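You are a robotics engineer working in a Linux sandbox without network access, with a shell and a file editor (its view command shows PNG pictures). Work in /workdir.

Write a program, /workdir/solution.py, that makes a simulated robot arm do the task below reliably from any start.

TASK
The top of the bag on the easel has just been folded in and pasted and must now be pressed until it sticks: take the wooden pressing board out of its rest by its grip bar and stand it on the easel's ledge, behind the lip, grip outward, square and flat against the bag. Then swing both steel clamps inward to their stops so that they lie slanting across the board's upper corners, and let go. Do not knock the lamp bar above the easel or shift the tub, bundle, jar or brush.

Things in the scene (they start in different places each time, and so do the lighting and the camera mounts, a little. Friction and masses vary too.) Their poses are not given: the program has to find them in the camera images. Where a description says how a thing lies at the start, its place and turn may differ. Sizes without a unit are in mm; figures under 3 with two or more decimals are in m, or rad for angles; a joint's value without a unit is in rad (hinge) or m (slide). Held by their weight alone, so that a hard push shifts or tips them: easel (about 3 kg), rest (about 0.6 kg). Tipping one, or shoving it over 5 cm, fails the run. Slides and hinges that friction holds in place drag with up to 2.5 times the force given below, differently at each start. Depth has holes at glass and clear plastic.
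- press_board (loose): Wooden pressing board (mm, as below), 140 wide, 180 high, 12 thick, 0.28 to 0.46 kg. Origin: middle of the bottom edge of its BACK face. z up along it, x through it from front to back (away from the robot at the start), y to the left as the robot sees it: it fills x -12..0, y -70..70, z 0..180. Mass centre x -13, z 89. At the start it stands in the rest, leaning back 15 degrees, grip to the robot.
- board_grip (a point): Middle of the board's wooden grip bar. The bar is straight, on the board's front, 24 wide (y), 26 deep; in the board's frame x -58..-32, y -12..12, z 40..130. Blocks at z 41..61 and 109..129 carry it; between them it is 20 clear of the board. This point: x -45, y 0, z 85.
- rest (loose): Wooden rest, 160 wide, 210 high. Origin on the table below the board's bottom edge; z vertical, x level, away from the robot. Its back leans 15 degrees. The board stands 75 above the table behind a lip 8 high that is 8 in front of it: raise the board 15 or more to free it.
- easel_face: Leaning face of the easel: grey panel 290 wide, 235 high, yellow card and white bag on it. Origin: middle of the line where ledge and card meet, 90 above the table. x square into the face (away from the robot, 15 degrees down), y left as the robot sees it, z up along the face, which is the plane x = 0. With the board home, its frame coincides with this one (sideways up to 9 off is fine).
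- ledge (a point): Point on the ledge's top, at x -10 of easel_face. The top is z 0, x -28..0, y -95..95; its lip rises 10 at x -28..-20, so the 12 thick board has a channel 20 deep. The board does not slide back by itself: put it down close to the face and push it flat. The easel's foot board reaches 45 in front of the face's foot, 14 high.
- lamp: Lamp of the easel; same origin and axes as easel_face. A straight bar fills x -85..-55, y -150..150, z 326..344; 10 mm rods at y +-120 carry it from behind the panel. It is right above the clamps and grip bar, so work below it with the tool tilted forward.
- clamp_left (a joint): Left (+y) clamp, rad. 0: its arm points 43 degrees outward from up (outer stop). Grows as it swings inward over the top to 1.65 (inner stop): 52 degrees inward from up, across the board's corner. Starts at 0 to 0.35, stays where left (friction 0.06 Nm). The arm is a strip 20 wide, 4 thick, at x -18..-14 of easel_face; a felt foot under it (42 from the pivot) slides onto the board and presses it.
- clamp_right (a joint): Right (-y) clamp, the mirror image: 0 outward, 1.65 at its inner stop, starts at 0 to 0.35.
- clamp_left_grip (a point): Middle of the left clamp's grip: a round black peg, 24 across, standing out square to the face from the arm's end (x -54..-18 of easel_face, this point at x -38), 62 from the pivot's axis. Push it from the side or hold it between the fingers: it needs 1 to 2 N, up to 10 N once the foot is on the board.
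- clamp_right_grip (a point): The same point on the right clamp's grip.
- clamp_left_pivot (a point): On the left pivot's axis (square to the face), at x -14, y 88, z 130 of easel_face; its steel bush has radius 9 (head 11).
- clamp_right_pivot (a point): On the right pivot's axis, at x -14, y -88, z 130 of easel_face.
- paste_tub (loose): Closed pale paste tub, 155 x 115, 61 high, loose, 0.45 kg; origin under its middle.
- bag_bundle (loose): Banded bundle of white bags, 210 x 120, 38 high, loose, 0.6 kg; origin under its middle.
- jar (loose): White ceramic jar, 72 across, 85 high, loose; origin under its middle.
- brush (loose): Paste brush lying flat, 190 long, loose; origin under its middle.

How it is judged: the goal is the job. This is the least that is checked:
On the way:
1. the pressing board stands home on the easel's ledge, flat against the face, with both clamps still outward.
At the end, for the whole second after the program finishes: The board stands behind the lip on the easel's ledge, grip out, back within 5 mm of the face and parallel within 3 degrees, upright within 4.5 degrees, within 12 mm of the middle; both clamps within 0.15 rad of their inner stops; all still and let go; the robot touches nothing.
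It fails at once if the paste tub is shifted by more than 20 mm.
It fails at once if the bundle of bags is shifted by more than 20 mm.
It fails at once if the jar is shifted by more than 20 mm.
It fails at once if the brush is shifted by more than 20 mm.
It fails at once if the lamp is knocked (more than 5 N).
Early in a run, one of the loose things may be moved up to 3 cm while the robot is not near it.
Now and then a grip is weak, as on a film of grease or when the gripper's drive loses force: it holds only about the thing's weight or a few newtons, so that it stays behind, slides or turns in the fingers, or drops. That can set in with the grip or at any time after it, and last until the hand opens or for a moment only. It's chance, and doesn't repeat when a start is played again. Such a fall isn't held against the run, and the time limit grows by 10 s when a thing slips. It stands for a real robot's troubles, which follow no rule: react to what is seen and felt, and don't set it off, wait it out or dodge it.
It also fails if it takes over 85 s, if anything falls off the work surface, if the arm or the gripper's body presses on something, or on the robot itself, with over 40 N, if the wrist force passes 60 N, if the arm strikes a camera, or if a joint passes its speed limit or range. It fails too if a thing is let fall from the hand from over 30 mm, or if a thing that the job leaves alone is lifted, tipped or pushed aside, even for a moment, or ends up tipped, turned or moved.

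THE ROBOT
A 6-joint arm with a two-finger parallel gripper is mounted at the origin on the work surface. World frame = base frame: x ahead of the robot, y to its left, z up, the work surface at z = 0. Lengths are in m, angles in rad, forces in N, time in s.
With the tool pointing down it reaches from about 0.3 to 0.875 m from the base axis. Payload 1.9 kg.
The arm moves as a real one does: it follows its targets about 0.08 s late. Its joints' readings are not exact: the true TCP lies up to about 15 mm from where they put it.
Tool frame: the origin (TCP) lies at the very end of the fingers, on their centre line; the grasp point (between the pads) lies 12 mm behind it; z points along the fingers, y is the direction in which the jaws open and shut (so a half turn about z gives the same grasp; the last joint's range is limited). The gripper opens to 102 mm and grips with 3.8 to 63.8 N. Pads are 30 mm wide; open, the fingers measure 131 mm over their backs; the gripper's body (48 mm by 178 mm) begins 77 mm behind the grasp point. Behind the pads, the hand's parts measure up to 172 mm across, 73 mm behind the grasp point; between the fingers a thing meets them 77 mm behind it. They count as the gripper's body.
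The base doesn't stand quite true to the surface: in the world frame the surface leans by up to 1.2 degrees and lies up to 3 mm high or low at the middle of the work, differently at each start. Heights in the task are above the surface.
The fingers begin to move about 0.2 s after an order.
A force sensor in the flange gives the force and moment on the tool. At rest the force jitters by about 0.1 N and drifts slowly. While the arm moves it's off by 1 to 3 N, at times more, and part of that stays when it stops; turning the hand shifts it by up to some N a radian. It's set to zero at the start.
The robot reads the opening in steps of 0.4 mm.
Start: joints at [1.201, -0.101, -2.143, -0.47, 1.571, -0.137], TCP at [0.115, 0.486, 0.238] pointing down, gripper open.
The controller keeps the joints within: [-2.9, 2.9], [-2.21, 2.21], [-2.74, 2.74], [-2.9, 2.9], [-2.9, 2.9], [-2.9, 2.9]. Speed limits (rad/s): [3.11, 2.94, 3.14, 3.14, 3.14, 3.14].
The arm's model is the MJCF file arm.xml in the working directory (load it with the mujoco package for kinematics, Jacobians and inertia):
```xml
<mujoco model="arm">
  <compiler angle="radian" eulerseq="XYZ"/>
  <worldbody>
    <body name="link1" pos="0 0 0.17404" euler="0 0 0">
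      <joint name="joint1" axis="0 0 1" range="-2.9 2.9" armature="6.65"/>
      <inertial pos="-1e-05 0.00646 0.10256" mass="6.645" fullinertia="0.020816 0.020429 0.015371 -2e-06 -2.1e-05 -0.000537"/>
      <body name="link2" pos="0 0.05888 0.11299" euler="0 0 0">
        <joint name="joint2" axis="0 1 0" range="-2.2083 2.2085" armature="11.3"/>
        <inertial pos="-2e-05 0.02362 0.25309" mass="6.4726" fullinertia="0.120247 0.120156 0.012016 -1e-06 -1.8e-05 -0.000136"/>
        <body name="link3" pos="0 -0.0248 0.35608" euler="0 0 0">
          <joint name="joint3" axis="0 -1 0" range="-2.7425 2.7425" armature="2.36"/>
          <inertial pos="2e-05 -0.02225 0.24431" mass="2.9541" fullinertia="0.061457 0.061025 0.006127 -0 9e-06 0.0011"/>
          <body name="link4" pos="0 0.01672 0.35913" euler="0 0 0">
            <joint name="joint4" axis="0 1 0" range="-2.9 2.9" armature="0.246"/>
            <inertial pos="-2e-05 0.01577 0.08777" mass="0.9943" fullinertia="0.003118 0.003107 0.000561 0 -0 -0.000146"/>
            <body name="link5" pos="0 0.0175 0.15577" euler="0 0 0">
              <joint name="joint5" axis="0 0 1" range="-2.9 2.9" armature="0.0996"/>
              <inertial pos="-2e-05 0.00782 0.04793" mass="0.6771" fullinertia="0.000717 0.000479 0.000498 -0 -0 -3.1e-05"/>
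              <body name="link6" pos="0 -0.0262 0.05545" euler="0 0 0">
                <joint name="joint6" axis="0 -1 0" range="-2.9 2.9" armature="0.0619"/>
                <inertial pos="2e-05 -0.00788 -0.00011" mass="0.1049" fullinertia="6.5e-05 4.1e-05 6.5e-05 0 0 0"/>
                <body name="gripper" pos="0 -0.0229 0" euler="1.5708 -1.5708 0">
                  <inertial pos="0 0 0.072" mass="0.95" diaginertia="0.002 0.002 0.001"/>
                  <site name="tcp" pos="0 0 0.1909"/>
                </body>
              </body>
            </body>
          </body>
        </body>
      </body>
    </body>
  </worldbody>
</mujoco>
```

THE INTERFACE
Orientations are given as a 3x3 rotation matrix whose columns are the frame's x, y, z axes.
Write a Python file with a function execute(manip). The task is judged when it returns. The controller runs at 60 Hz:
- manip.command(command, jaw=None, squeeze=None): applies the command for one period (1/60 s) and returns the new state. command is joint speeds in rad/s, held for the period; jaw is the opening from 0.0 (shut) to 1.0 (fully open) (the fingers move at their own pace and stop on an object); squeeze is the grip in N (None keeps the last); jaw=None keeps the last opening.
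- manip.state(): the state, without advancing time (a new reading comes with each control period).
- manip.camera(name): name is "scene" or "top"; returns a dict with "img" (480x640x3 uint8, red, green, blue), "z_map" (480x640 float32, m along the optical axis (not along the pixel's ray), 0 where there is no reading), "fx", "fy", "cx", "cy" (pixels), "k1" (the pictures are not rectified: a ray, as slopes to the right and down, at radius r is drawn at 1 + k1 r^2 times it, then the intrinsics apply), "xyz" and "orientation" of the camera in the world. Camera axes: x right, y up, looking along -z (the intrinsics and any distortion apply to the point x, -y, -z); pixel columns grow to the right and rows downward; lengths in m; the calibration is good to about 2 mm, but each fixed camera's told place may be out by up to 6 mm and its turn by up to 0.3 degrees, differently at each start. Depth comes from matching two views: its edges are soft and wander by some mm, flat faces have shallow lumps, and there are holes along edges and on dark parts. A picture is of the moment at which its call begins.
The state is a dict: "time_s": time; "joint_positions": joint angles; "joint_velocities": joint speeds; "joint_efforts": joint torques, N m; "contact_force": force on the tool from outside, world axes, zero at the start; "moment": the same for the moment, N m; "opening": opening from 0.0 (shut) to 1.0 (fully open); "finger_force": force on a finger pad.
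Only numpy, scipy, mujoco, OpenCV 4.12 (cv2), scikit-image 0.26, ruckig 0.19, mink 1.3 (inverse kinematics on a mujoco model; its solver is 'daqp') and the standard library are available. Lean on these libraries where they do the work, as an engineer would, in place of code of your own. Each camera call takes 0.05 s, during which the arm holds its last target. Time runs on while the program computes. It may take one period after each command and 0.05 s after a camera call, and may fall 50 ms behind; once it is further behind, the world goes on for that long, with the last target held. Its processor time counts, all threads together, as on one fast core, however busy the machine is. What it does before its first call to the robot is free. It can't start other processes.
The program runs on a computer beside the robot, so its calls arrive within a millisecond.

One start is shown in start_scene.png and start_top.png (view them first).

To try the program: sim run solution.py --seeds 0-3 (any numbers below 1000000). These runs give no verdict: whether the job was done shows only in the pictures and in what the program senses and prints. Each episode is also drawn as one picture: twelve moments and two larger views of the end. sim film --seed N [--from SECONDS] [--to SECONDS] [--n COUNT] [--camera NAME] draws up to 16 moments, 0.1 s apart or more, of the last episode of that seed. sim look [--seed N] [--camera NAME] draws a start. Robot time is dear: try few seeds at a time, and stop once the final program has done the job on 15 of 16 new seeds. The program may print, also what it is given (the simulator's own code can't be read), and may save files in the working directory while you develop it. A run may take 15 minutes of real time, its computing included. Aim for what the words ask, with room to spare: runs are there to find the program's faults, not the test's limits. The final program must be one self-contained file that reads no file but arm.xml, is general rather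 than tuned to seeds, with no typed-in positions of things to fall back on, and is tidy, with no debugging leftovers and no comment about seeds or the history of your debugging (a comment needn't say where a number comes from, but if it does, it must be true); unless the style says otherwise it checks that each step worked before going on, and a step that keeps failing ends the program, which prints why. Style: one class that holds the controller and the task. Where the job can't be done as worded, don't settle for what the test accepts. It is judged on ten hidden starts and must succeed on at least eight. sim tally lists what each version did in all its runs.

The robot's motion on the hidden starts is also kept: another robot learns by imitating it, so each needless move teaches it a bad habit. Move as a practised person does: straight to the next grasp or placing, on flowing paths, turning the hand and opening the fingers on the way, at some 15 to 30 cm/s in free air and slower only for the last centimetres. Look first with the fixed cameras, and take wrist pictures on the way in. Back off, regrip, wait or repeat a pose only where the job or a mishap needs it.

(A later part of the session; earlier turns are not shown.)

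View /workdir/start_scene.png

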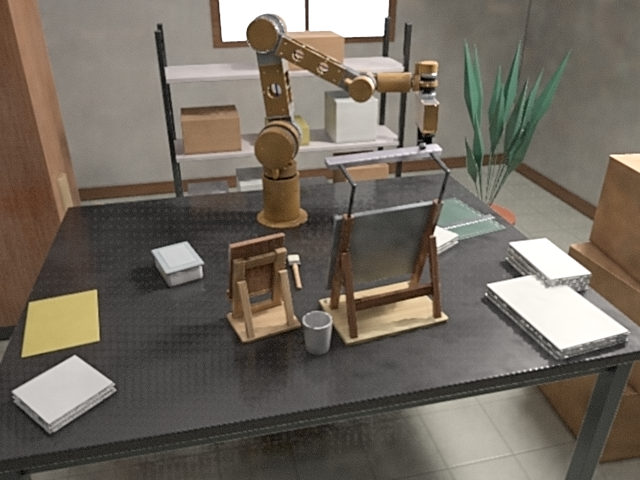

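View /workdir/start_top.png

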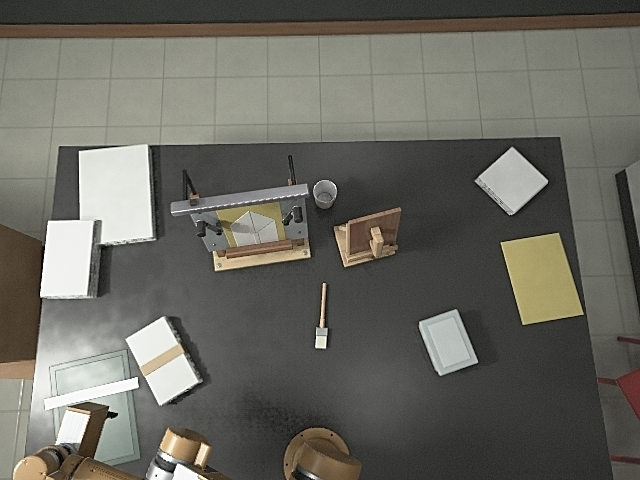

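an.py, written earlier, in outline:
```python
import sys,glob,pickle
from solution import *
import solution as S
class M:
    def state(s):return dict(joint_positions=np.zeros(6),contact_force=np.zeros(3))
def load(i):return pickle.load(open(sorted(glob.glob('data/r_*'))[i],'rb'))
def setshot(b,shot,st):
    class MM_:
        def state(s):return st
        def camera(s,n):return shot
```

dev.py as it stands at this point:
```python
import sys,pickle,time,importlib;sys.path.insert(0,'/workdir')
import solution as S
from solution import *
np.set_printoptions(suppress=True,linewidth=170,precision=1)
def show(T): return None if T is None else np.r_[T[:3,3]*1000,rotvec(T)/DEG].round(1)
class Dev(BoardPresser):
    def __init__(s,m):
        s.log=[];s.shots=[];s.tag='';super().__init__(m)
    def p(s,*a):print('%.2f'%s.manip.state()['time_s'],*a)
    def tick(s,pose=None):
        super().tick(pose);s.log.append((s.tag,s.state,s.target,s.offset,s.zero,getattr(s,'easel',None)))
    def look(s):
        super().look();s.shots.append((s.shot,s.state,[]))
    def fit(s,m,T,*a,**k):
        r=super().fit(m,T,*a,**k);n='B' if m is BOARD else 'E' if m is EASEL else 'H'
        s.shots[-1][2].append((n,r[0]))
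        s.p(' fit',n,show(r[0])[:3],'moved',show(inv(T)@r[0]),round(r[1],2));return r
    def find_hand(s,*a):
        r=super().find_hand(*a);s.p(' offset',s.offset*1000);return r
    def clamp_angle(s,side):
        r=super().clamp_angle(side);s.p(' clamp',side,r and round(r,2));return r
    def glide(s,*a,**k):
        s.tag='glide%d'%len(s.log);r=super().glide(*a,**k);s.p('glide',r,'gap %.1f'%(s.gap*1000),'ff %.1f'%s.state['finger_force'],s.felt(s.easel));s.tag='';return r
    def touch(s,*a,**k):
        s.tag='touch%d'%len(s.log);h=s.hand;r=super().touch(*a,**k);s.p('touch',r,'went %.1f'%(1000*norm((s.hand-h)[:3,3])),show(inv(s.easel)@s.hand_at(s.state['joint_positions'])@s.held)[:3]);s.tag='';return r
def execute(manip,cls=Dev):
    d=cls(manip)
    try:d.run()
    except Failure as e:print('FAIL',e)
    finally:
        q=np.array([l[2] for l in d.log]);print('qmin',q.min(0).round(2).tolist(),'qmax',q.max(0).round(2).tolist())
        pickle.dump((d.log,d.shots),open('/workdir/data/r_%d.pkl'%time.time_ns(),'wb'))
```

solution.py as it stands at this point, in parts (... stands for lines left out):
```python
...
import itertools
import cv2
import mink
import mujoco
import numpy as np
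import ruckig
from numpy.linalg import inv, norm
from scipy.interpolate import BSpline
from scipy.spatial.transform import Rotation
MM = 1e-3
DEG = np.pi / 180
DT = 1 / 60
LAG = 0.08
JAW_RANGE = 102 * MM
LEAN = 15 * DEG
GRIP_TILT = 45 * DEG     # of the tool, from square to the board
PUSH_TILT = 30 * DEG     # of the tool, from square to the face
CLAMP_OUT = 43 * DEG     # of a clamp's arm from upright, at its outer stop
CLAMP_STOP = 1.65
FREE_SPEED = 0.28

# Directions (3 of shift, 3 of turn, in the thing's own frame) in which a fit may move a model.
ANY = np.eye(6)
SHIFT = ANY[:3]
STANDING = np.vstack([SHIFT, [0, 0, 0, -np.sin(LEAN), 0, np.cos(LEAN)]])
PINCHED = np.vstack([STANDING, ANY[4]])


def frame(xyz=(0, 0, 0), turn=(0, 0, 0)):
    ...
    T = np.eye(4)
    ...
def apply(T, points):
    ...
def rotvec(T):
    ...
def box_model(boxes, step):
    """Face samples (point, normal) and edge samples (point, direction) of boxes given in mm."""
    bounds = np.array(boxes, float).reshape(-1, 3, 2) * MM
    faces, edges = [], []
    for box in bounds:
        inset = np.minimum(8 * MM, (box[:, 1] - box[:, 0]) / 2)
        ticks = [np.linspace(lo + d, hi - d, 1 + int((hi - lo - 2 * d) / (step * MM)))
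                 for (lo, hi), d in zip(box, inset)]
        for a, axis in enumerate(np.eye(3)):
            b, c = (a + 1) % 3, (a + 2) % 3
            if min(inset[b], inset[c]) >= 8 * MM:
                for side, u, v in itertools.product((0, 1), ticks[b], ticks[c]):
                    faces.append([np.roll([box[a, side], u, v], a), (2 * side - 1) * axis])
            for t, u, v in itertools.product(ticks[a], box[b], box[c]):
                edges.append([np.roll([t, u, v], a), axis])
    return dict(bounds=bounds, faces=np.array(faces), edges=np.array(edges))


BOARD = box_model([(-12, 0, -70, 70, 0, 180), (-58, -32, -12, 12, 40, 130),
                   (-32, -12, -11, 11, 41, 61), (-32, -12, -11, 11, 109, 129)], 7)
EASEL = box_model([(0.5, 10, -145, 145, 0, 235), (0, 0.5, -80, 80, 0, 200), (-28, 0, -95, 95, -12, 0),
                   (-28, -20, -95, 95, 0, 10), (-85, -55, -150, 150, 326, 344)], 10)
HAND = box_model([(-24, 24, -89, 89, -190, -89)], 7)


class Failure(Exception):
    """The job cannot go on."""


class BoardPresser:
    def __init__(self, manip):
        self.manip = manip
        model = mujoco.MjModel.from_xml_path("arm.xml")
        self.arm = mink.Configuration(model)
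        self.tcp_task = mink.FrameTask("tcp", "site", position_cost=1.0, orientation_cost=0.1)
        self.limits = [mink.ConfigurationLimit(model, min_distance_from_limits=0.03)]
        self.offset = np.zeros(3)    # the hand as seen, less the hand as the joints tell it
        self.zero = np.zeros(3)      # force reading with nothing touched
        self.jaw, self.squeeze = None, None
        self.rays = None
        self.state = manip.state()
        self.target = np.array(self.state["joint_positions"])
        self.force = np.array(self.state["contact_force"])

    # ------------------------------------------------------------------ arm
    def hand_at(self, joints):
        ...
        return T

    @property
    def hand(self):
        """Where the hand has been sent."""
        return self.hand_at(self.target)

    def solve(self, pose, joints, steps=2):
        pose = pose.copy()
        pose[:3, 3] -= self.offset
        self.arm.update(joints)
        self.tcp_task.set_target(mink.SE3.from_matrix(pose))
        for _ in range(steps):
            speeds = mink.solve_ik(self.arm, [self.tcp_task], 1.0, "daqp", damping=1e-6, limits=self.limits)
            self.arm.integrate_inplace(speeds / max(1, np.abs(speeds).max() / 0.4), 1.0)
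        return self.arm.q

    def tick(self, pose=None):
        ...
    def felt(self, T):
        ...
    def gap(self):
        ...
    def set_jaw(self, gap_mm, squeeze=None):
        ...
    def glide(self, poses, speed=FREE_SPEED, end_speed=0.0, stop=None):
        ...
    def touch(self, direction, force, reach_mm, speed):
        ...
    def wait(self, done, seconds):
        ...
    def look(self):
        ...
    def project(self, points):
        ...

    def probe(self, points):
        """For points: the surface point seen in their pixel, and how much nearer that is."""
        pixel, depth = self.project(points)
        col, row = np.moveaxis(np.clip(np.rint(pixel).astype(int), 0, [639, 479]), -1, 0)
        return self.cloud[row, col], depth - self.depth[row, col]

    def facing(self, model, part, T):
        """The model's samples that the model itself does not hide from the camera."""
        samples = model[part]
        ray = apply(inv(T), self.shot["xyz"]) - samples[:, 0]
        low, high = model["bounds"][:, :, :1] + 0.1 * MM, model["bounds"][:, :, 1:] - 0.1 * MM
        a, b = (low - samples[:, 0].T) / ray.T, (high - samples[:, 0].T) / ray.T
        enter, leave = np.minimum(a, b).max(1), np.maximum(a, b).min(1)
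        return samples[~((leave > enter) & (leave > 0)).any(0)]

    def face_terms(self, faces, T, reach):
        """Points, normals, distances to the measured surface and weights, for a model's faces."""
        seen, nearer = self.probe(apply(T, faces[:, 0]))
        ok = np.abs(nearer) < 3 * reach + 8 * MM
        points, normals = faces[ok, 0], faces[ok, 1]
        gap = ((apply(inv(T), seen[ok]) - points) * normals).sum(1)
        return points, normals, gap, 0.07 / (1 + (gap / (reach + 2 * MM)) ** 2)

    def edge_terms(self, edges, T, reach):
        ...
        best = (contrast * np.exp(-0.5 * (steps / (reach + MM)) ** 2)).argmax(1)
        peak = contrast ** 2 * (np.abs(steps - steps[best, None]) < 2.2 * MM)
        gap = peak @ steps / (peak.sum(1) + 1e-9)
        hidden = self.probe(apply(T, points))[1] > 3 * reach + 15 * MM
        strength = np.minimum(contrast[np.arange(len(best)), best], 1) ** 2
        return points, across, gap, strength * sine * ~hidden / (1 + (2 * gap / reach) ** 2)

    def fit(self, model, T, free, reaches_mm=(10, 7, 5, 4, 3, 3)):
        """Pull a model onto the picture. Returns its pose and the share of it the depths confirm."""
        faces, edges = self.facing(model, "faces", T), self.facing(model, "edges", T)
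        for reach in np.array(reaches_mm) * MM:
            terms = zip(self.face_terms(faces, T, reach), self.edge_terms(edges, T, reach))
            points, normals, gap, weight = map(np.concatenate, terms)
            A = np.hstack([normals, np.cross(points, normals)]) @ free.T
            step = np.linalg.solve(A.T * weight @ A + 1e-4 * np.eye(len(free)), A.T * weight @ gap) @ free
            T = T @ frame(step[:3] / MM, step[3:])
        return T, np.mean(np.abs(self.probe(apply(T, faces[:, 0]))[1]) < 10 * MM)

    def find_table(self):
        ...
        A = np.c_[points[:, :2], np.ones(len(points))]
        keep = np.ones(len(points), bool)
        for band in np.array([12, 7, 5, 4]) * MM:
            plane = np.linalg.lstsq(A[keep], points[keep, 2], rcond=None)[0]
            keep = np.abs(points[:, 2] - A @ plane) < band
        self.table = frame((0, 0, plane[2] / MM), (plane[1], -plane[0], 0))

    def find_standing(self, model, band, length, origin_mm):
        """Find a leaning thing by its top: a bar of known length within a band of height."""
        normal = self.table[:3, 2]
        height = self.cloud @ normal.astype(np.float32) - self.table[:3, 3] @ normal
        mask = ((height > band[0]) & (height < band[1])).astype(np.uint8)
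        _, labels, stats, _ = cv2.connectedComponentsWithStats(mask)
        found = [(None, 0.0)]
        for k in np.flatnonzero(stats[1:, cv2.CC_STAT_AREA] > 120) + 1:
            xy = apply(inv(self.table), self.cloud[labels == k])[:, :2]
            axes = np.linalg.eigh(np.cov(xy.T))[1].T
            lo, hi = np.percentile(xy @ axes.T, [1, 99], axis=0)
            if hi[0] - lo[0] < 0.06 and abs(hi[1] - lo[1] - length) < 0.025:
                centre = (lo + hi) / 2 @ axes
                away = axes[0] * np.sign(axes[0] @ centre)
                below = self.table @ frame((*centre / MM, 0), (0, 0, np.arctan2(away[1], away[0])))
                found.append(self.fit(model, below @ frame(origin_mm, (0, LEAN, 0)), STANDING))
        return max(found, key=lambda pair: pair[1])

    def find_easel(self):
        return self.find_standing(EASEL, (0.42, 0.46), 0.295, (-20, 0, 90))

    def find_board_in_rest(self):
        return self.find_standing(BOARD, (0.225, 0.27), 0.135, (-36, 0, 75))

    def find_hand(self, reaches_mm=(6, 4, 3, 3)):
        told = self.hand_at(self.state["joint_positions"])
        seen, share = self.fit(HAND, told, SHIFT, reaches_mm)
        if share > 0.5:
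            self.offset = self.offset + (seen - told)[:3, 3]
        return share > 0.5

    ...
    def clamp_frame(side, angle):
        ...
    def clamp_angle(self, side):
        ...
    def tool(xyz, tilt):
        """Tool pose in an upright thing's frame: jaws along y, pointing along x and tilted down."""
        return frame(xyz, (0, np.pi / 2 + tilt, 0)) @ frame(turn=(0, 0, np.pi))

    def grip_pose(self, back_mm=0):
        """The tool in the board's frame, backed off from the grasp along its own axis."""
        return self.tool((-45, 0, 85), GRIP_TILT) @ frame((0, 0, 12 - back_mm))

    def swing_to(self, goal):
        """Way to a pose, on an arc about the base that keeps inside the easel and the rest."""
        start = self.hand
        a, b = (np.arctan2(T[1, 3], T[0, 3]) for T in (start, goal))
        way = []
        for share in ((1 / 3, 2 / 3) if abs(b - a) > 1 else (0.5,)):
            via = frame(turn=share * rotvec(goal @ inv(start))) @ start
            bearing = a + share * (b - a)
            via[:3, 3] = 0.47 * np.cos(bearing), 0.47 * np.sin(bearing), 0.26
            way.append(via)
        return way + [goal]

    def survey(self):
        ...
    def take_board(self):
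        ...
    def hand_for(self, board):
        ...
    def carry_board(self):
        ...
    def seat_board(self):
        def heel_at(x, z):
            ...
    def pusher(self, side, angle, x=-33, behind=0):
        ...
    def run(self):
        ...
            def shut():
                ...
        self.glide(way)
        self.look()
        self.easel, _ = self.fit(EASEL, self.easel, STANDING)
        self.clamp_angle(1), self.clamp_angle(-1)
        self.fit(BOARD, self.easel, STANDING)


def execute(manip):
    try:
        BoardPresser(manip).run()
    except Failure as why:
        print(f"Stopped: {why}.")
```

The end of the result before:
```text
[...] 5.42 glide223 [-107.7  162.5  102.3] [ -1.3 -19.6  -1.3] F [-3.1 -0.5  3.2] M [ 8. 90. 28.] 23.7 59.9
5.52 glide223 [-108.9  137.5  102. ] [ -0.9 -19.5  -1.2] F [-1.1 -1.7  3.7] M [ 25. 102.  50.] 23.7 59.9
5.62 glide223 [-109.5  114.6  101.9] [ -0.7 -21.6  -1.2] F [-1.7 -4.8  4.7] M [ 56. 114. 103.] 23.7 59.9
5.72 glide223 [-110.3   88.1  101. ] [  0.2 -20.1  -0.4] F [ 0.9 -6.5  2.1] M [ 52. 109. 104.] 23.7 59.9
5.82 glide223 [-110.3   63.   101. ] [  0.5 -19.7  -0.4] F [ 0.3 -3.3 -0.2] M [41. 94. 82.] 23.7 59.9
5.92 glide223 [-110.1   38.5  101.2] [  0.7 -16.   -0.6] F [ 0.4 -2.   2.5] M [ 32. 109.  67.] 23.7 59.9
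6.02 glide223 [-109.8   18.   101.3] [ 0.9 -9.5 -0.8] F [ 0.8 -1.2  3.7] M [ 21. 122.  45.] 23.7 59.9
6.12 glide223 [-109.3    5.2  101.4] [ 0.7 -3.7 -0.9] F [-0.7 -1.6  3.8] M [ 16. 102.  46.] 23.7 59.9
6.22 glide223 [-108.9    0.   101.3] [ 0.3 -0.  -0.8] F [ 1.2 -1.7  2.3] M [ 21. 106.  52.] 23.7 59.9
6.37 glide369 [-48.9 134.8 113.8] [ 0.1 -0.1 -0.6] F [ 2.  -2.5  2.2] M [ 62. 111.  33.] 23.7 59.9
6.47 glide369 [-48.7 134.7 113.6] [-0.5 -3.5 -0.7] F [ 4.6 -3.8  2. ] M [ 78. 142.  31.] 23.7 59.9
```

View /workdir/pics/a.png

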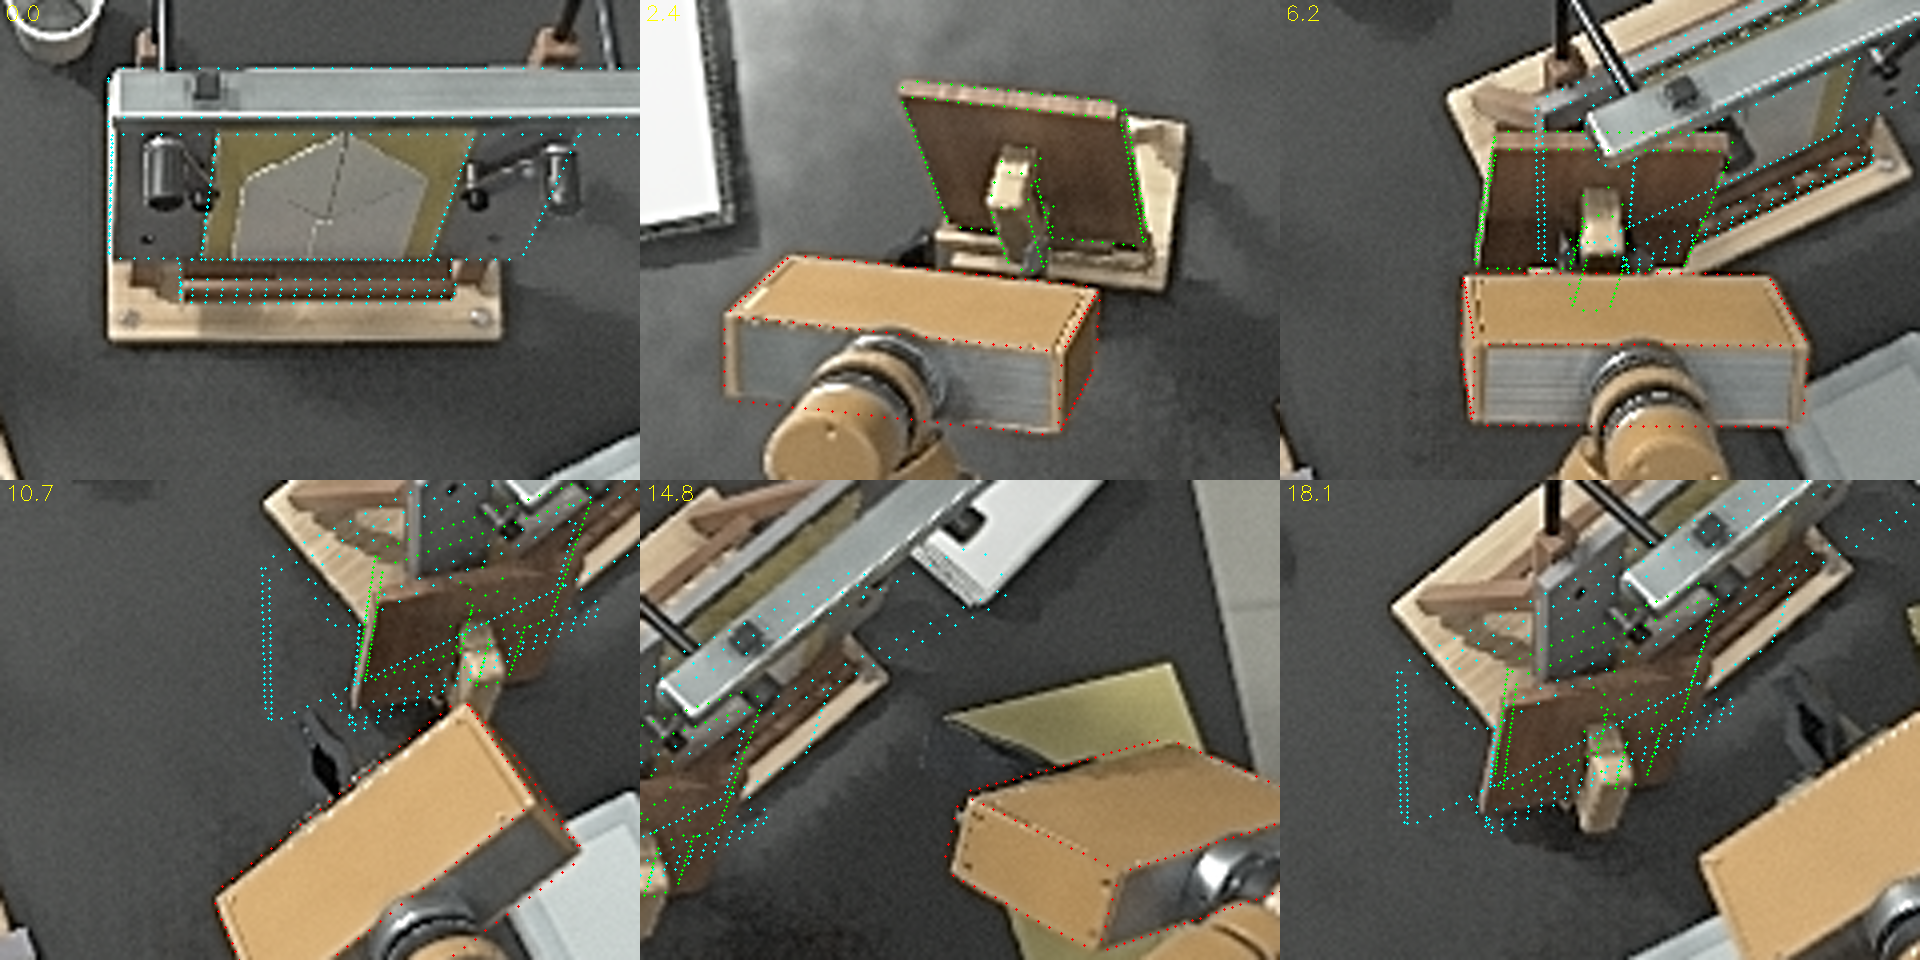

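```bash
cd /workdir; cat > t5.py <<'E'
from an import *
from dev import show
for i in range(4):
    log,shots=load(i);b=BoardPresser(M());E0=None
    for shot,st,it in shots[:3]:
        setshot(b,shot,st)
        if E0 is None:b.find_table()
        E,sh=b.find_easel()
        if E0 is None:E0=E
        print(i,round(st['time_s'],1),E is not None and show(inv(E0)@E),round(sh,2))
E
python t5.py
```

View /workdir/pics/part_0_5.png

```text
0 0.0 [-0.  0.  0.  0. -0.  0.] 0.73
0 2.8 [ 20.  -13.6   5.9  -0.   -0.    0. ] 0.76
0 6.4 [ 20.4 -13.6   5.1  -0.   -0.    0.1] 0.62
1 0.0 [ 0. -0.  0. -0. -0.  0.] 0.69
1 3.2 [  3.7 -16.5   1.1  -0.1   0.    0.3] 0.69
1 6.8 [  3.7 -16.8   1.5  -0.1   0.    0.2] 0.54
2 0.0 [ 0.  0. -0. -0.  0. -0.] 0.72
2 2.4 [ 0.2  0.1 -0.1 -0.  -0.   0.1] 0.74
2 6.2 [  -6.3 -118.2   -1.    -6.3   -0.    23.6] 0.33
3 0.0 [ 0.  0.  0. -0.  0. -0.] 0.73
3 3.5 [15.   1.4  3.5  0.  -0.  -0. ] 0.75
3 7.5 [15.1  1.4  2.9  0.  -0.  -0. ] 0.62
```

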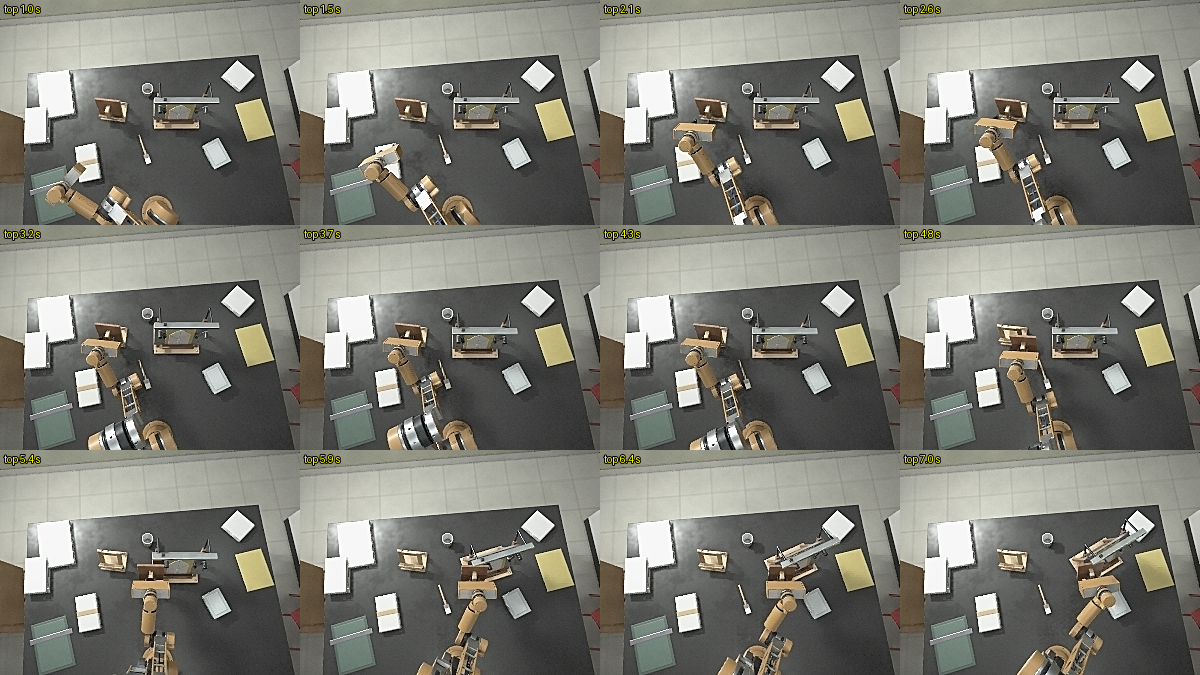

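```bash
cd /workdir; cat > t6.py <<'E'
from an import *
from dev import show
ims=[]
for i in (0,1,3):
    log,shots=load(i);b=BoardPresser(M())
    B0=[T for n,T in shots[1][2] if n=='B'][0]
    g=[l for l in log if l[1]['finger_force']>40][0];b.offset=g[3]
    held=inv(b.hand_at(g[1]['joint_positions']))@B0
    shot,st,it=shots[2];setshot(b,shot,st);H=[T for n,T in it if n=='H'][0]
    for re in ((10,7,5,4,3,3),(4,3,3,3)):
      B,sh=b.fit(BOARD,H@held,PINCHED,re);print(i,show(inv(H@held)@B),sh)
      ims.append(draw(b,[('B',B)],8)[100:700,300:950])
    f=b.facing(BOARD,'faces',H@held);p,n,gap,w=b.face_terms(f,H@held,.004)
    k=(n[:,0]<0)&(abs(p[:,0]+.012)<1e-4)
    print([ (z,round(1000*np.median(gap[k&(abs(p[:,2]*1000-z)<10)]),1)) for z in range(50,180,20)])
cv2.imwrite('pics/a.png',np.vstack([np.hstack(ims[0::2]),np.hstack(ims[1::2])]))
E
python t6.py
```

View /workdir/pics/a.png

```text
0 [-0.6  0.3 -2.1 -0.   0.5  0.2] 0.7191283292978208
0 [-0.6  0.3 -2.2 -0.   0.6  0.2] 0.7167070217917676
[(50, np.float64(-0.2)), (70, np.float64(-0.6)), (90, np.float64(-0.5)), (110, np.float64(-0.4)), (130, np.float64(-0.5)), (150, np.float64(-0.9)), (170, np.float64(-0.8))]
1 [-2.6  2.2 -6.3  0.1  2.  -0.5] 0.7027027027027027
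1 [-0.8  2.2 -4.4  0.1  1.1 -0.4] 0.7493857493857494
[(50, np.float64(-0.8)), (70, np.float64(-0.8)), (90, np.float64(-1.0)), (110, np.float64(-1.0)), (130, np.float64(-1.1)), (150, np.float64(-1.7)), (170, np.float64(-2.1))]
3 [-2.8  0.6  1.2  0.   0.5 -0.1] 0.7567567567567568
3 [-2.7  0.4  1.4  0.   0.5 -0.1] 0.7616707616707616
[(50, np.float64(1.4)), (70, np.float64(2.0)), (90, np.float64(2.0)), (110, np.float64(1.7)), (130, np.float64(1.7)), (150, np.float64(1.8)), (170, np.float64(2.2))]
```

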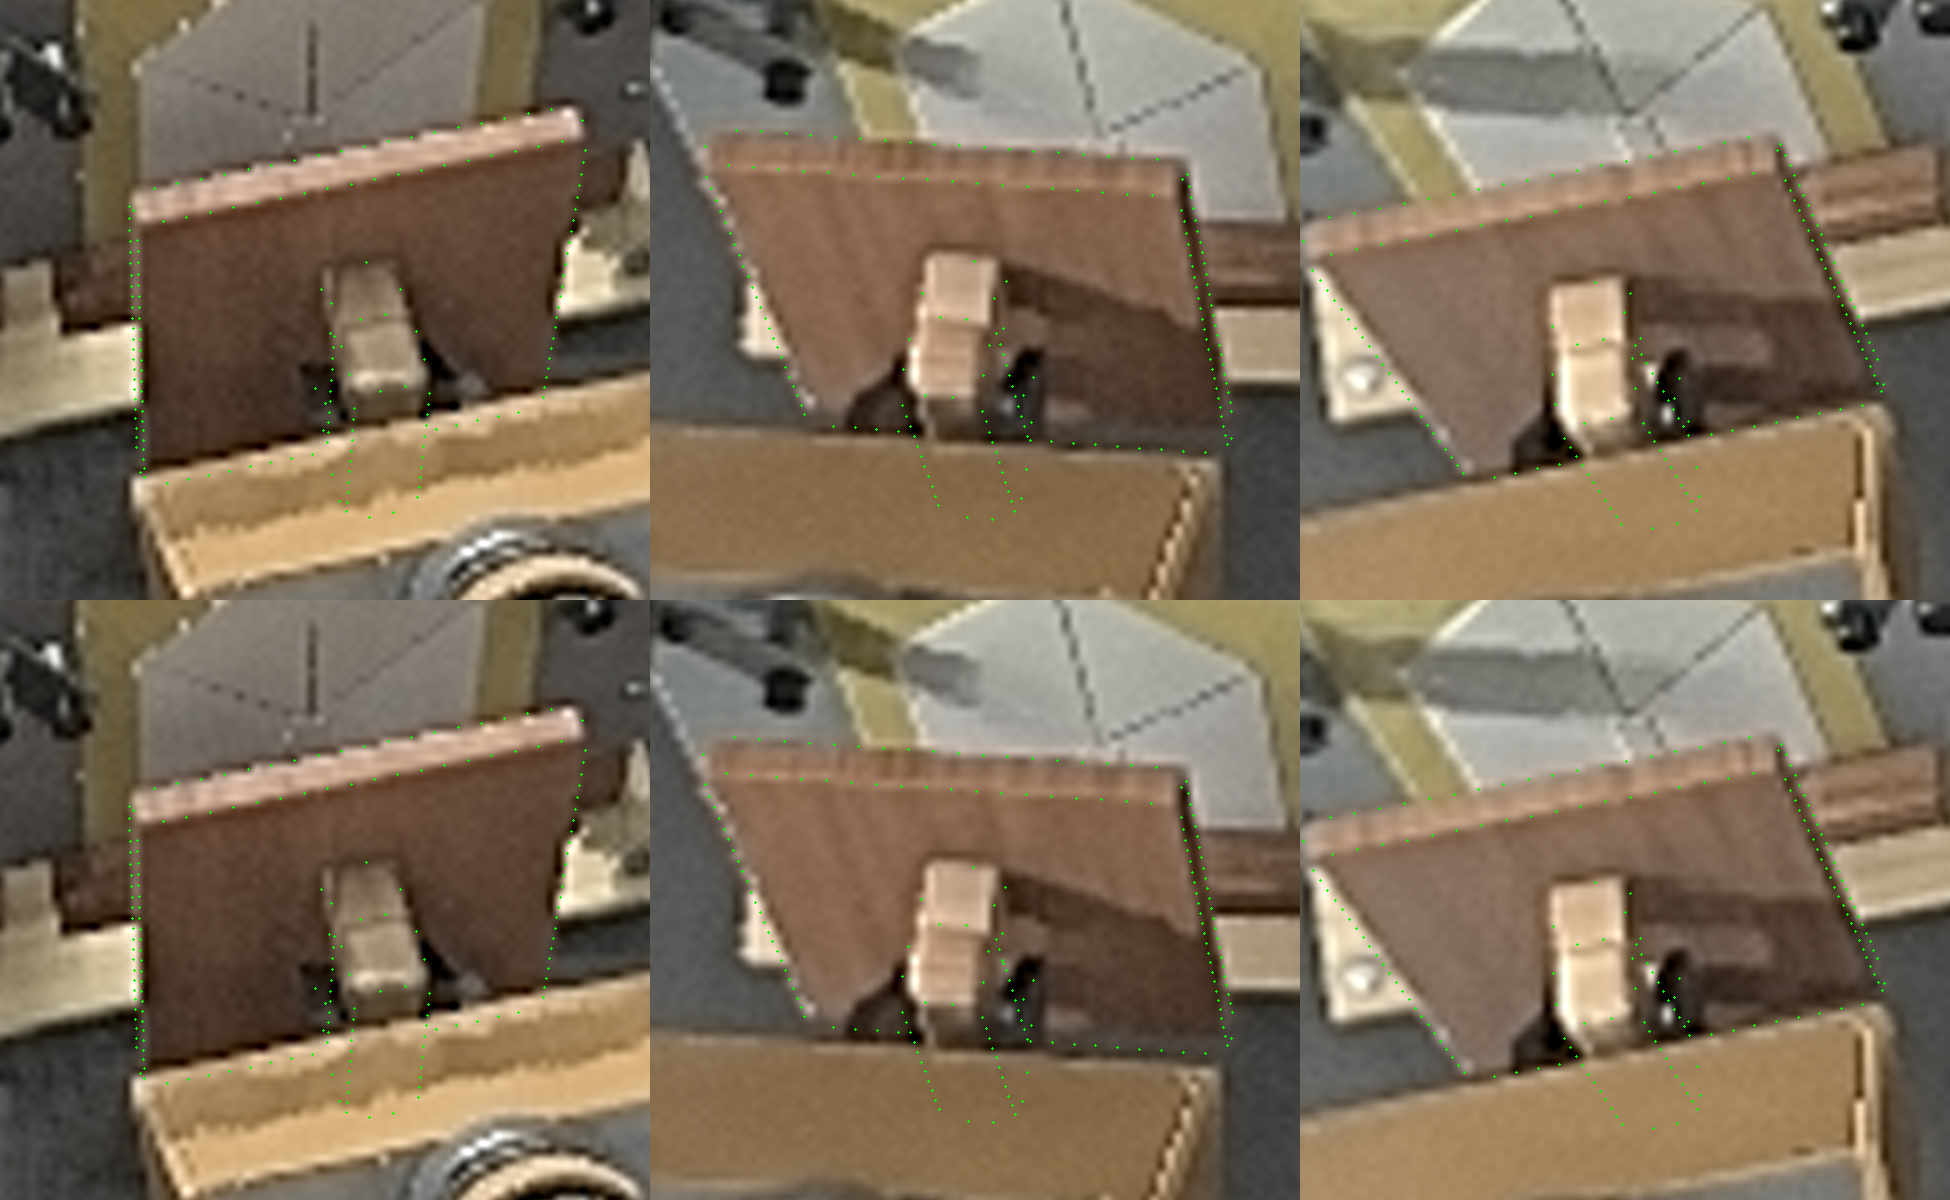

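```bash
cd /workdir; cat > ed.py <<'E'
s=open('solution.py').read()
a=s.index('    def facing(');b=s.index('    def face_terms')
s=s[:a]+'''    def shaded(self, points, model, T, margin):
        """Which points lie behind a model, grown by a margin, as the camera sees them."""
        points = apply(inv(T), points).T
        ray = apply(inv(T), self.shot["xyz"])[:, None] - points
        a = (model["bounds"][:, :, :1] - margin - points) / ray
        b = (model["bounds"][:, :, 1:] + margin - points) / ray
        enter, leave = np.minimum(a, b).max(1), np.maximum(a, b).min(1)
        return ((leave > enter) & (leave > 0)).any(0)

    def in_sight(self, model, part, T, covers=()):
        """The model's samples that neither it nor the covers, pairs of model and pose, hide."""
        points = apply(T, model[part][:, 0])
        hidden = self.shaded(points, model, T, -0.1 * MM)
        for cover in covers:
            hidden |= self.shaded(points, *cover, 6 * MM)
        return model[part][~hidden]

'''+s[b:]
s=s.replace('''free, reaches_mm=(10, 7, 5, 4, 3, 3)):''','''free, covers=(), reaches_mm=(10, 7, 5, 4, 3, 3)):''')
s=s.replace('''        faces, edges = self.facing(model, "faces", T), self.facing(model, "edges", T)
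''','''        faces, edges = (self.in_sight(model, part, T, covers) for part in ("faces", "edges"))
        if min(len(faces), len(edges)) < 20:
            return T, 0.0
''')
s=s.replace('0.07 / (1','0.1 / (1').replace('SHIFT, reaches_mm)','SHIFT, (), reaches_mm)')
s=s.replace('length, origin_mm):','length, origin_mm, covers):').replace('(0, LEAN, 0)), STANDING))','(0, LEAN, 0)), STANDING, covers))')
s=s.replace('def find_easel(self):','def find_easel(self, covers=()):').replace('(-20, 0, 90))','(-20, 0, 88), covers)')
s=s.replace('def find_board_in_rest(self):','def find_board_in_rest(self, covers=()):').replace('(-36, 0, 75))','(-36, 0, 74), covers)')
s=s.replace('''    def solve(self''','''    @property
    def hand_now(self):
        return self.hand_at(self.state["joint_positions"])

    def solve(self''').replace('told = self.hand_at(self.state["joint_positions"])','told = self.hand_now')
s=s.replace('''        self.force = np.array(self.state["contact_force"])
''','''        self.force = np.array(self.state["contact_force"])
        self.held = None             # the board in the tool's frame, while it is gripped
''')
s=s.replace('''        self.zero = np.zeros(3)      # force reading with nothing touched
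''','')
a=s.index('    def felt(');b=s.index('    @property\n    def gap')
s=s[:a]+'''    def guard(self, force=9.0, twist=0.5):
        """A test for glide: has the hand run into something, or lost the board?

        The sensor's reading wanders as the hand turns, so it is compared with its recent level.
        """
        def reading():
            moment = self.state["moment"] @ self.hand_now[:3, :3]
            return np.r_[self.force, moment[0], moment[2]]
        level = reading()

        def stop():
            change = reading() - level
            level[:] += change * DT / 0.5
            lost = self.held is not None and not self.gripping
            return norm(change[:3]) > force or norm(change[3:]) > twist or lost
        return stop

    @property
    def gripping(self):
        return 18 * MM < self.gap < 30 * MM

'''+s[b:]
s=s.replace('''class BoardPresser''','''class Mishap(Exception):
    """A step went wrong, and can be tried again."""


class BoardPresser''')
s=s.replace('PINCHED =','SLIDING = np.vstack([[np.cos(LEAN), 0, np.sin(LEAN), 0, 0, 0], ANY[1], STANDING[3]])\nPINCHED =')
s=s.replace('''

class Failure''','''FINGER_TIPS = np.array(list(itertools.product((-15, 15), (-45, 45), (0,)))) * MM
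BOARD_CORNERS = np.array(list(itertools.product((0,), (-70, 70), (0, 180)))) * MM


class Failure''')
a=s.index('    def swing_to(');b=s.index('def execute')
s=s[:a]+'''    def route(self, start, goal, outline):
        """Poses between two: on the straight line, but with the outline (points in the tool's frame)
        drawn back from the easel and the rest, and not too near the base."""
        count = int(norm((goal - start)[:3, 3]) / 0.1)
        way = []
        for share in np.arange(1, count + 1) / (count + 1):
            via = frame(turn=share * rotvec(goal @ inv(start))) @ start
            via[:3, 3] = (1 - share) * start[:3, 3] + share * goal[:3, 3]
            for thing, half_width, clearance in ((self.easel, 0.21, 0.062), (self.rest, 0.12, 0.04)):
                level = thing @ frame(turn=(0, -LEAN, 0))
                x, y, _ = apply(inv(level) @ via, outline).T
                if y.min() < half_width and y.max() > -half_width:
                    via[:3, 3] -= level[:3, 0] * max(0, x.max() + clearance)
            via[:2, 3] *= max(1, NEAREST / norm(via[:2, 3]))
            way.append(via)
        return way

    def travel(self, poses, speed=FREE_SPEED, end_speed=0.0):
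        if not self.glide(poses, speed, end_speed, self.guard()):
            raise Mishap("the hand met something or lost the board")

    def survey(self):
        for _ in range(3):
            self.look()
            self.find_table()
            (self.easel, easel_share), (self.board, board_share) = self.find_easel(), self.find_board_in_rest()
            if min(easel_share, board_share) > 0.5:
                self.rest = self.board
                return
        raise Failure("the easel or the board is not to be seen")

    def update_easel(self, covers):
        easel, share = self.find_easel(covers)
        if share > 0.45:
            self.easel = easel

    def take_board(self):
        self.set_jaw(60)
        goal = self.board @ self.grip_pose(95)
        self.travel(self.route(self.hand, goal, FINGER_TIPS) + [goal])
        self.look()
        if not self.find_hand((20, 15, 10, 7, 5, 4, 3)):
            raise Failure("the hand is not to be seen")
        self.board, share = self.find_board_in_rest([(HAND, self.hand_now)])
        self.rest = self.board
        self.travel([self.board @ self.grip_pose(45), self.board @ self.grip_pose()], 0.15)
        self.set_jaw(0, 60)
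        self.tick()
        self.look()
        self.update_easel([(HAND, self.hand_now)])
        if not (self.wait(lambda: self.state["finger_force"] > 40, 0.8) and self.gripping):
            raise Mishap("the fingers did not close firmly on the grip bar")
        self.held = inv(self.hand_now) @ self.board

    def hand_for(self, board):
        return board @ inv(self.held)

    def carry_board(self):
        side = np.sign(apply(inv(self.easel), self.board[:3, 3])[1])
        lifted = self.hand_for(self.board @ frame((-2, 0, 32)))
        out = self.hand_for(self.board @ frame((-55, 0, 25), (0, -LEAN, 0)))
        before = self.hand_for(self.easel @ frame((-66, 30 * side, 12), (0, -LEAN, 0)))
        before[:2, 3] *= max(1, NEAREST / norm(before[:2, 3]))
        between = self.route(out, before, apply(self.held, BOARD_CORNERS))
        self.travel([lifted, out, *between, before, self.hand_for(self.easel @ frame((-66, 0, 22)))], 0.25)
        self.look()
        self.find_hand()
        hand = self.hand_now
        board, share = self.fit(BOARD, hand @ self.held, PINCHED, [(HAND, hand)])
        if share < 0.6:
            raise Mishap("the board has turned in the fingers")
        self.held = inv(hand) @ board
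        self.update_easel([(HAND, hand), (BOARD, board)])

    def seat_board(self):
        def heel_at(x, z):
            return self.hand_for(self.easel @ frame((x, 0, z), (0, -1 * DEG, 0)))
        inward, _, up = self.easel[:3, :3].T
        self.travel([heel_at(-30, 24), heel_at(-3, 24), heel_at(-3, 12), heel_at(-3, 5)], 0.12, 0.02)
        if not self.touch(-up, 3, 16, 0.02):
            raise Mishap("the ledge was not felt")
        self.set_jaw(0, 15)
        self.touch(inward, 5, 20, 0.009)
        self.set_jaw(60)
        self.wait(lambda: self.gap > 32 * MM, 1.0)
        self.held = None

    def pusher(self, side, angle, x=-33, behind=0):
        """Pose of the shut fingers with their back against the peg's outer side."""
        peg = self.clamp_frame(side, angle)[:3, 3] / MM
        roll = 0.6 * side * (angle - CLAMP_OUT)
        return self.easel @ frame(peg, (roll, 0, 0)) @ self.tool((x, side * (21 + behind), -5), PUSH_TILT)

    def inspect(self):
        self.look()
        self.find_hand()
        hand = (HAND, self.hand_now)
        self.easel, _ = self.fit(EASEL, self.easel, SLIDING, [hand, (BOARD, self.easel)])
        self.board, share = self.fit(BOARD, self.easel, STANDING, [hand, (LAMP, self.easel)])
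        self.clamp_angle(1), self.clamp_angle(-1)

    def run(self):
        self.survey()
        self.take_board()
        self.carry_board()
        self.seat_board()
        way = [self.hand @ frame((0, 0, -50)), self.hand @ frame((0, 0, -80))]
        for side in (1, -1):
            def shut():
                if apply(inv(self.easel), self.hand[:3, 3])[0] < -0.075:
                    self.set_jaw(0, 30)
            self.glide(way + [self.pusher(side, 0, -82, 10)], stop=shut)
            self.inspect()
            arc = [self.pusher(side, a) for a in np.linspace(0.1, CLAMP_STOP - 0.06, 9)]
            self.glide([self.pusher(side, 0, -33, 12)] + arc, 0.11, 0.02, self.guard(16, 3))
            onward = self.easel[:3, :3] @ self.clamp_frame(side, CLAMP_STOP)[:3, 1] * -side
            self.touch(onward, 4, 15, 0.02)
            way = [self.pusher(side, CLAMP_STOP, x, 10) for x in (-36, -72, -92)]
        self.glide(way)
        self.inspect()


'''+s[b:]
s=s.replace('HAND = box','LAMP = box_model([(-85, -55, -150, 150, 326, 344)], 50)\nHAND = box')
s=s.replace('FREE_SPEED = 0.28\n','FREE_SPEED = 0.28\nNEAREST = 0.44           # of the tilted tool to the base axis, before the elbow folds shut\n')
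open('solution.py','w').write(s)
s=open('dev.py').read()
s=s.replace('s.offset,s.zero,','s.offset,np.zeros(3),').replace(",s.felt(s.easel));s.tag",");s.tag").replace('except Failure as e','except (Failure,Mishap) as e').replace("@s.held)[:3]","@(s.held if s.held is not None else np.eye(4)))[:3]")
s=s.replace("print('FAIL',e)","print('FAIL',e);d.wait(lambda:False,1);d.look()")
s=s.replace("s.p(' fit',n","if r[1]>.15:s.p(' fit',n")
s=s.replace("s.p(' offset',s.offset*1000);","")
open('dev.py','w').write(s)
s=open('an.py').read().replace('b.facing','b.in_sight');open('an.py','w').write(s)
E
python ed.py; for s in 5 2 3 4 6 7; do sim run dev.py --seeds $s; done
```

```text
seed 5: ran (6.2 s)
  peaks (forces smoothed over 0.04 s; joint_speed as a share of its limit): {'wrist_N': 6.41, 'joint_speed': 0.19}
  printed:
    0.05  fit E [ 528.8 -172.9   84.2] moved [-1.1 -2.   1.5  0.   0.  -0.1] 0.73
    0.05  fit B [602.6 226.7  77.2] moved [ 0.  -2.4  1.7  0.2  0.  -0.6] 0.84
    2.37 glide True gap 59.8 ff 0.0
    2.42  fit H [541.  239.1 249.9] moved [ 2.6 -3.2 -5.9  0.  -0.  -0. ] 0.75
    2.42  fit B [602.4 226.6  77.5] moved [-2.  -2.2  1.5  0.  -0.  -0. ] 0.86
    3.45 glide True gap 59.8 ff 0.0
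    3.52  fit E [ 528.9 -173.1   83.9] moved [-1.3 -2.2  1.1  0.   0.  -0.2] 0.74
    3.85 glide False gap 23.7 ff 59.9
    FAIL the hand met something or lost the board
    qmin [0.35, -0.21, -2.4, -1.59, 1.3, -0.14] qmax [1.2, 0.54, -2.14, -0.47, 1.57, 0.55]
seed 5 drawn, picture: /workdir/pics/film_16_5.png
1 run
seed 2: ran (6.2 s)
  peaks (forces smoothed over 0.04 s; joint_speed as a share of its limit): {'wrist_N': 7.17, 'joint_speed': 0.23}
  printed:
    0.05  fit E [ 617.7 -183.7   87. ] moved [-1.5  0.7  0.6  0.   0.  -0.1] 0.77
    0.05  fit B [577.5 191.   75.8] moved [-1.5 -1.9 -1.7 -0.2 -0.   0.7] 0.91
    2.37 glide True gap 59.8 ff 0.0
    2.42  fit H [519.6 195.6 249.8] moved [ 9.6 -6.3 -4.2 -0.  -0.  -0. ] 0.71
    2.42  fit B [577.4 190.8  75.8] moved [-0.8 -1.4 -1.6  0.  -0.  -0. ] 0.86
    3.45 glide True gap 59.8 ff 0.0
    3.52  fit E [ 632.4 -172.8   88. ] moved [-2.4  1.2  1.2  0.   0.  -0.1] 0.75
    3.85 glide False gap 23.7 ff 60.0
    FAIL the hand met something or lost the board
    qmin [0.25, -0.28, -2.51, -1.79, 1.42, -0.14] qmax [1.2, 0.52, -2.14, -0.47, 1.57, 0.28]
seed 2 drawn, picture: /workdir/pics/film_17_2.png
1 run
seed 3: ran (17.62 s, 0.05 s of it while the program computed)
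  peaks (forces smoothed over 0.04 s; joint_speed as a share of its limit): {'wrist_N': 11.76, 'joint_speed': 0.69}
  printed:
    0.05  fit E [ 600.9 -232.3   87.6] moved [-0.1 -3.7  1.4  0.1 -0.  -0.3] 0.73
    0.05  fit B [599.6 129.   74.1] moved [ 0.2 -1.3  1.  -0.5  0.   1.7] 0.87
    2.55 glide True gap 59.8 ff 0.0
    2.60  fit H [535.6 137.6 247.4] moved [ 5.7  0.3 -6.5  0.  -0.  -0. ] 0.77
    2.60  fit B [600.  129.1  72.2] moved [ 0.4  1.1 -1.  -0.4  0.   1.6] 0.89
    3.65 glide True gap 59.8 ff 0.0
    3.72  fit E [ 621.7 -240.1   88.5] moved [-1.1 -0.7  1.7  0.  -0.  -0.1] 0.74
    6.42 glide True gap 23.7 ff 60.0
    6.47  fit H [ 548.9 -246.4  220.5] moved [ 1.6  3.  -0.4 -0.   0.   0. ] 0.71
    6.47  fit B [ 564.6 -248.   138.4] moved [-2.9 -1.   2.1  0.   0.2 -0.1] 0.92
    6.47  fit E [ 621.7 -240.2   87.8] moved [-0.9 -0.3  1.   0.   0.  -0.2] 0.65
    7.42 glide True gap 23.7 ff 60.0
    7.77 touch True went 5.1 [-2.3 -0.5  2. ]
    8.23 touch True went 3.3 [ 0.7 -1.7  2. ]
    9.85 glide True gap 0.4 ff 0.0
    9.90  fit H [573.  -82.3 256.9] moved [-2.2 -3.3 -0.7  0.  -0.  -0. ] 0.75
    9.90  fit E [ 621.7 -240.    87.8] moved [-0.1  0.2 -0.  -0.   0.   0. ] 0.56
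    9.90  fit B [ 621.8 -241.6   87. ] moved [ 0.3 -1.6 -0.7  0.1  0.  -0.3] 0.89
    9.90  clamp 1 -0.03
    9.90  clamp -1 0.28
    11.70 glide True gap 0.4 ff 0.6
    12.02 touch True went 4.4 [-32.6  61.2 175.7]
    13.57 glide True gap 0.4 ff 0.0
    13.62  fit H [ 585.8 -399.8  264.7] moved [ 4.7  0.2 -2.3 -0.   0.   0. ] 0.77
    13.62  fit E [ 621.6 -240.    87.8] moved [-0.1  0.1 -0.   0.   0.  -0.1] 0.67
    13.62  fit B [ 621.1 -241.5   87.5] moved [-0.5 -1.6 -0.4 -0.4  0.   1.4] 0.78
    13.62  clamp 1 1.64
    13.62  clamp -1 0.3
    15.40 glide True gap 0.4 ff 0.6
    15.47 touch True went 0.6 [-31.7 -61.8 178.2]
    16.22 glide True gap 0.4 ff 0.0
    16.27  fit H [ 576.3 -310.5  285.6] moved [-0.9 -1.7 -0.3 -0.   0.  -0. ] 0.83
    16.27  fit E [ 621.8 -240.    87.8] moved [ 0.2 -0.1  0.1 -0.   0.   0.1] 0.66
    16.27  fit B [ 621.1 -241.2   87.9] moved [-0.7 -1.2 -0.1 -0.4 -0.   1.4] 0.62
    16.27  clamp 1 1.64
    16.27  clamp -1 1.65
    qmin [-0.95, -0.31, -2.61, -2.6, 1.31, -0.95] qmax [1.2, 0.76, -1.82, -0.47, 2.39, 0.32]
seed 3 drawn, picture: /workdir/pics/film_18_3.png
1 run
seed 4: stopped at 0.05 s: the program stopped with an error, or used up its computing time (0.05 s)
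  peaks (forces smoothed over 0.04 s; joint_speed as a share of its limit): {'wrist_N': 0.01, 'joint_speed': 0.0}
  printed:
    Traceback (most recent call last):
      File "/workdir/dev.py", line 28, in execute
        try:d.run()
            ~~~~~^^
      File "/workdir/solution.py", line 485, in run
        self.survey()
        ~~~~~~~~~~~^^
      File "/workdir/solution.py", line 408, in survey
        (self.easel, easel_share), (self.board, board_share) = self.find_easel(), self.find_board_in_rest()
                                                                                  ~~~~~~~~~~~~~~~~~~~~~~~^^
      File "/workdir/solution.py", line 340, in find_board_in_rest
        return self.find_standing(BOARD, (0.225, 0.27), 0.135, (-36, 0, 74), covers)
               ~~~~~~~~~~~~~~~~~~^^^^^^^^^^^^^^^^^^^^^^^^^^^^^^^^^^^^^^^^^^^^^^^^^^^
      File "/workdir/solution.py", line 334, in find_standing
        return max(found, key=lambda pair: pair[1])
      File "/workdir/solution.py", line 334, in <lambda>
        return max(found, key=lambda pair: pair[1])
                                           ~~~~^^^
    TypeError: 'NoneType' object is not subscriptable
    
    During handling of the above exception, another exception occurred:
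    
    Traceback (most recent call last):
      File "/workdir/dev.py", line 31, in execute
        q=np.array([l[2] for l in d.log]);print('qmin',q.min(0).round(2).tolist(),'qmax',q.max(0).round(2).tolist())
                                                       ~~~~~^^^
    ValueError: zero-size array to reduction operation minimum which has no identity
    0.05  fit E [ 559.  -230.8   93.3] moved [ 0.  -3.3  1.2  0.1  0.  -0.5] 0.71
    0.05  fit B [614.9 220.9  76.2] moved [ 0.7 -1.8  0.4 -0.7  0.   2.6] 0.84
1 run
seed 6: stopped at 0.05 s: the program stopped with an error, or used up its computing time (0.05 s)
  peaks (forces smoothed over 0.04 s; joint_speed as a share of its limit): {'wrist_N': 0.0, 'joint_speed': 0.0}
  printed:
    Traceback (most recent call last):
      File "/workdir/dev.py", line 28, in execute
        try:d.run()
            ~~~~~^^
      File "/workdir/solution.py", line 485, in run
        self.survey()
        ~~~~~~~~~~~^^
      File "/workdir/solution.py", line 408, in survey
        (self.easel, easel_share), (self.board, board_share) = self.find_easel(), self.find_board_in_rest()
                                                                                  ~~~~~~~~~~~~~~~~~~~~~~~^^
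      File "/workdir/solution.py", line 340, in find_board_in_rest
        return self.find_standing(BOARD, (0.225, 0.27), 0.135, (-36, 0, 74), covers)
               ~~~~~~~~~~~~~~~~~~^^^^^^^^^^^^^^^^^^^^^^^^^^^^^^^^^^^^^^^^^^^^^^^^^^^
      File "/workdir/solution.py", line 334, in find_standing
        return max(found, key=lambda pair: pair[1])
      File "/workdir/solution.py", line 334, in <lambda>
        return max(found, key=lambda pair: pair[1])
                                           ~~~~^^^
    TypeError: 'NoneType' object is not subscriptable
    
    During handling of the above exception, another exception occurred:
    
    Traceback (most recent call last):
      File "/workdir/dev.py", line 31, in execute
        q=np.array([l[2] for l in d.log]);print('qmin',q.min(0).round(2).tolist(),'qmax',q.max(0).round(2).tolist())
                                                       ~~~~~^^^
    ValueError: zero-size array to reduction operation minimum which has no identity
    0.05  fit E [ 595.4 -171.    94.6] moved [-1.7  1.7  0.  -0.1  0.   0.2] 0.72
    0.05  fit B [566.7 192.   77.4] moved [-0.7 -1.6 -3.1 -0.2 -0.   0.7] 0.89
1 run
seed 7: ran (6.45 s)
  peaks (forces smoothed over 0.04 s; joint_speed as a share of its limit): {'wrist_N': 6.57, 'joint_speed': 0.21}
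  printed:
    0.05  fit E [ 626.8 -153.    84.8] moved [-1.2  0.9  1.5  0.1 -0.  -0.4] 0.79
    0.05  fit B [636.2 161.5  76.4] moved [-2.7 -1.   1.6 -0.5  0.   1.9] 0.86
    2.62 glide True gap 59.8 ff 0.0
    2.67  fit H [570.  155.8 245.8] moved [ 1.3 -2.6 -4.2 -0.   0.  -0. ] 0.6
    2.67  fit B [636.2 161.4  76.2] moved [-2.2  0.5  1.6 -0.1  0.   0.5] 0.88
    3.70 glide True gap 59.8 ff 0.0
    3.77  fit E [ 613.1 -160.5   84.8] moved [-0.6  0.5  2.   0.   0.  -0.1] 0.79
    4.10 glide False gap 23.7 ff 60.0
    FAIL the hand met something or lost the board
    qmin [0.15, -0.27, -2.49, -1.71, 1.51, -0.14] qmax [1.2, 0.58, -2.14, -0.47, 1.57, 0.08]
seed 7 drawn, picture: /workdir/pics/film_21_7.png
1 run
```

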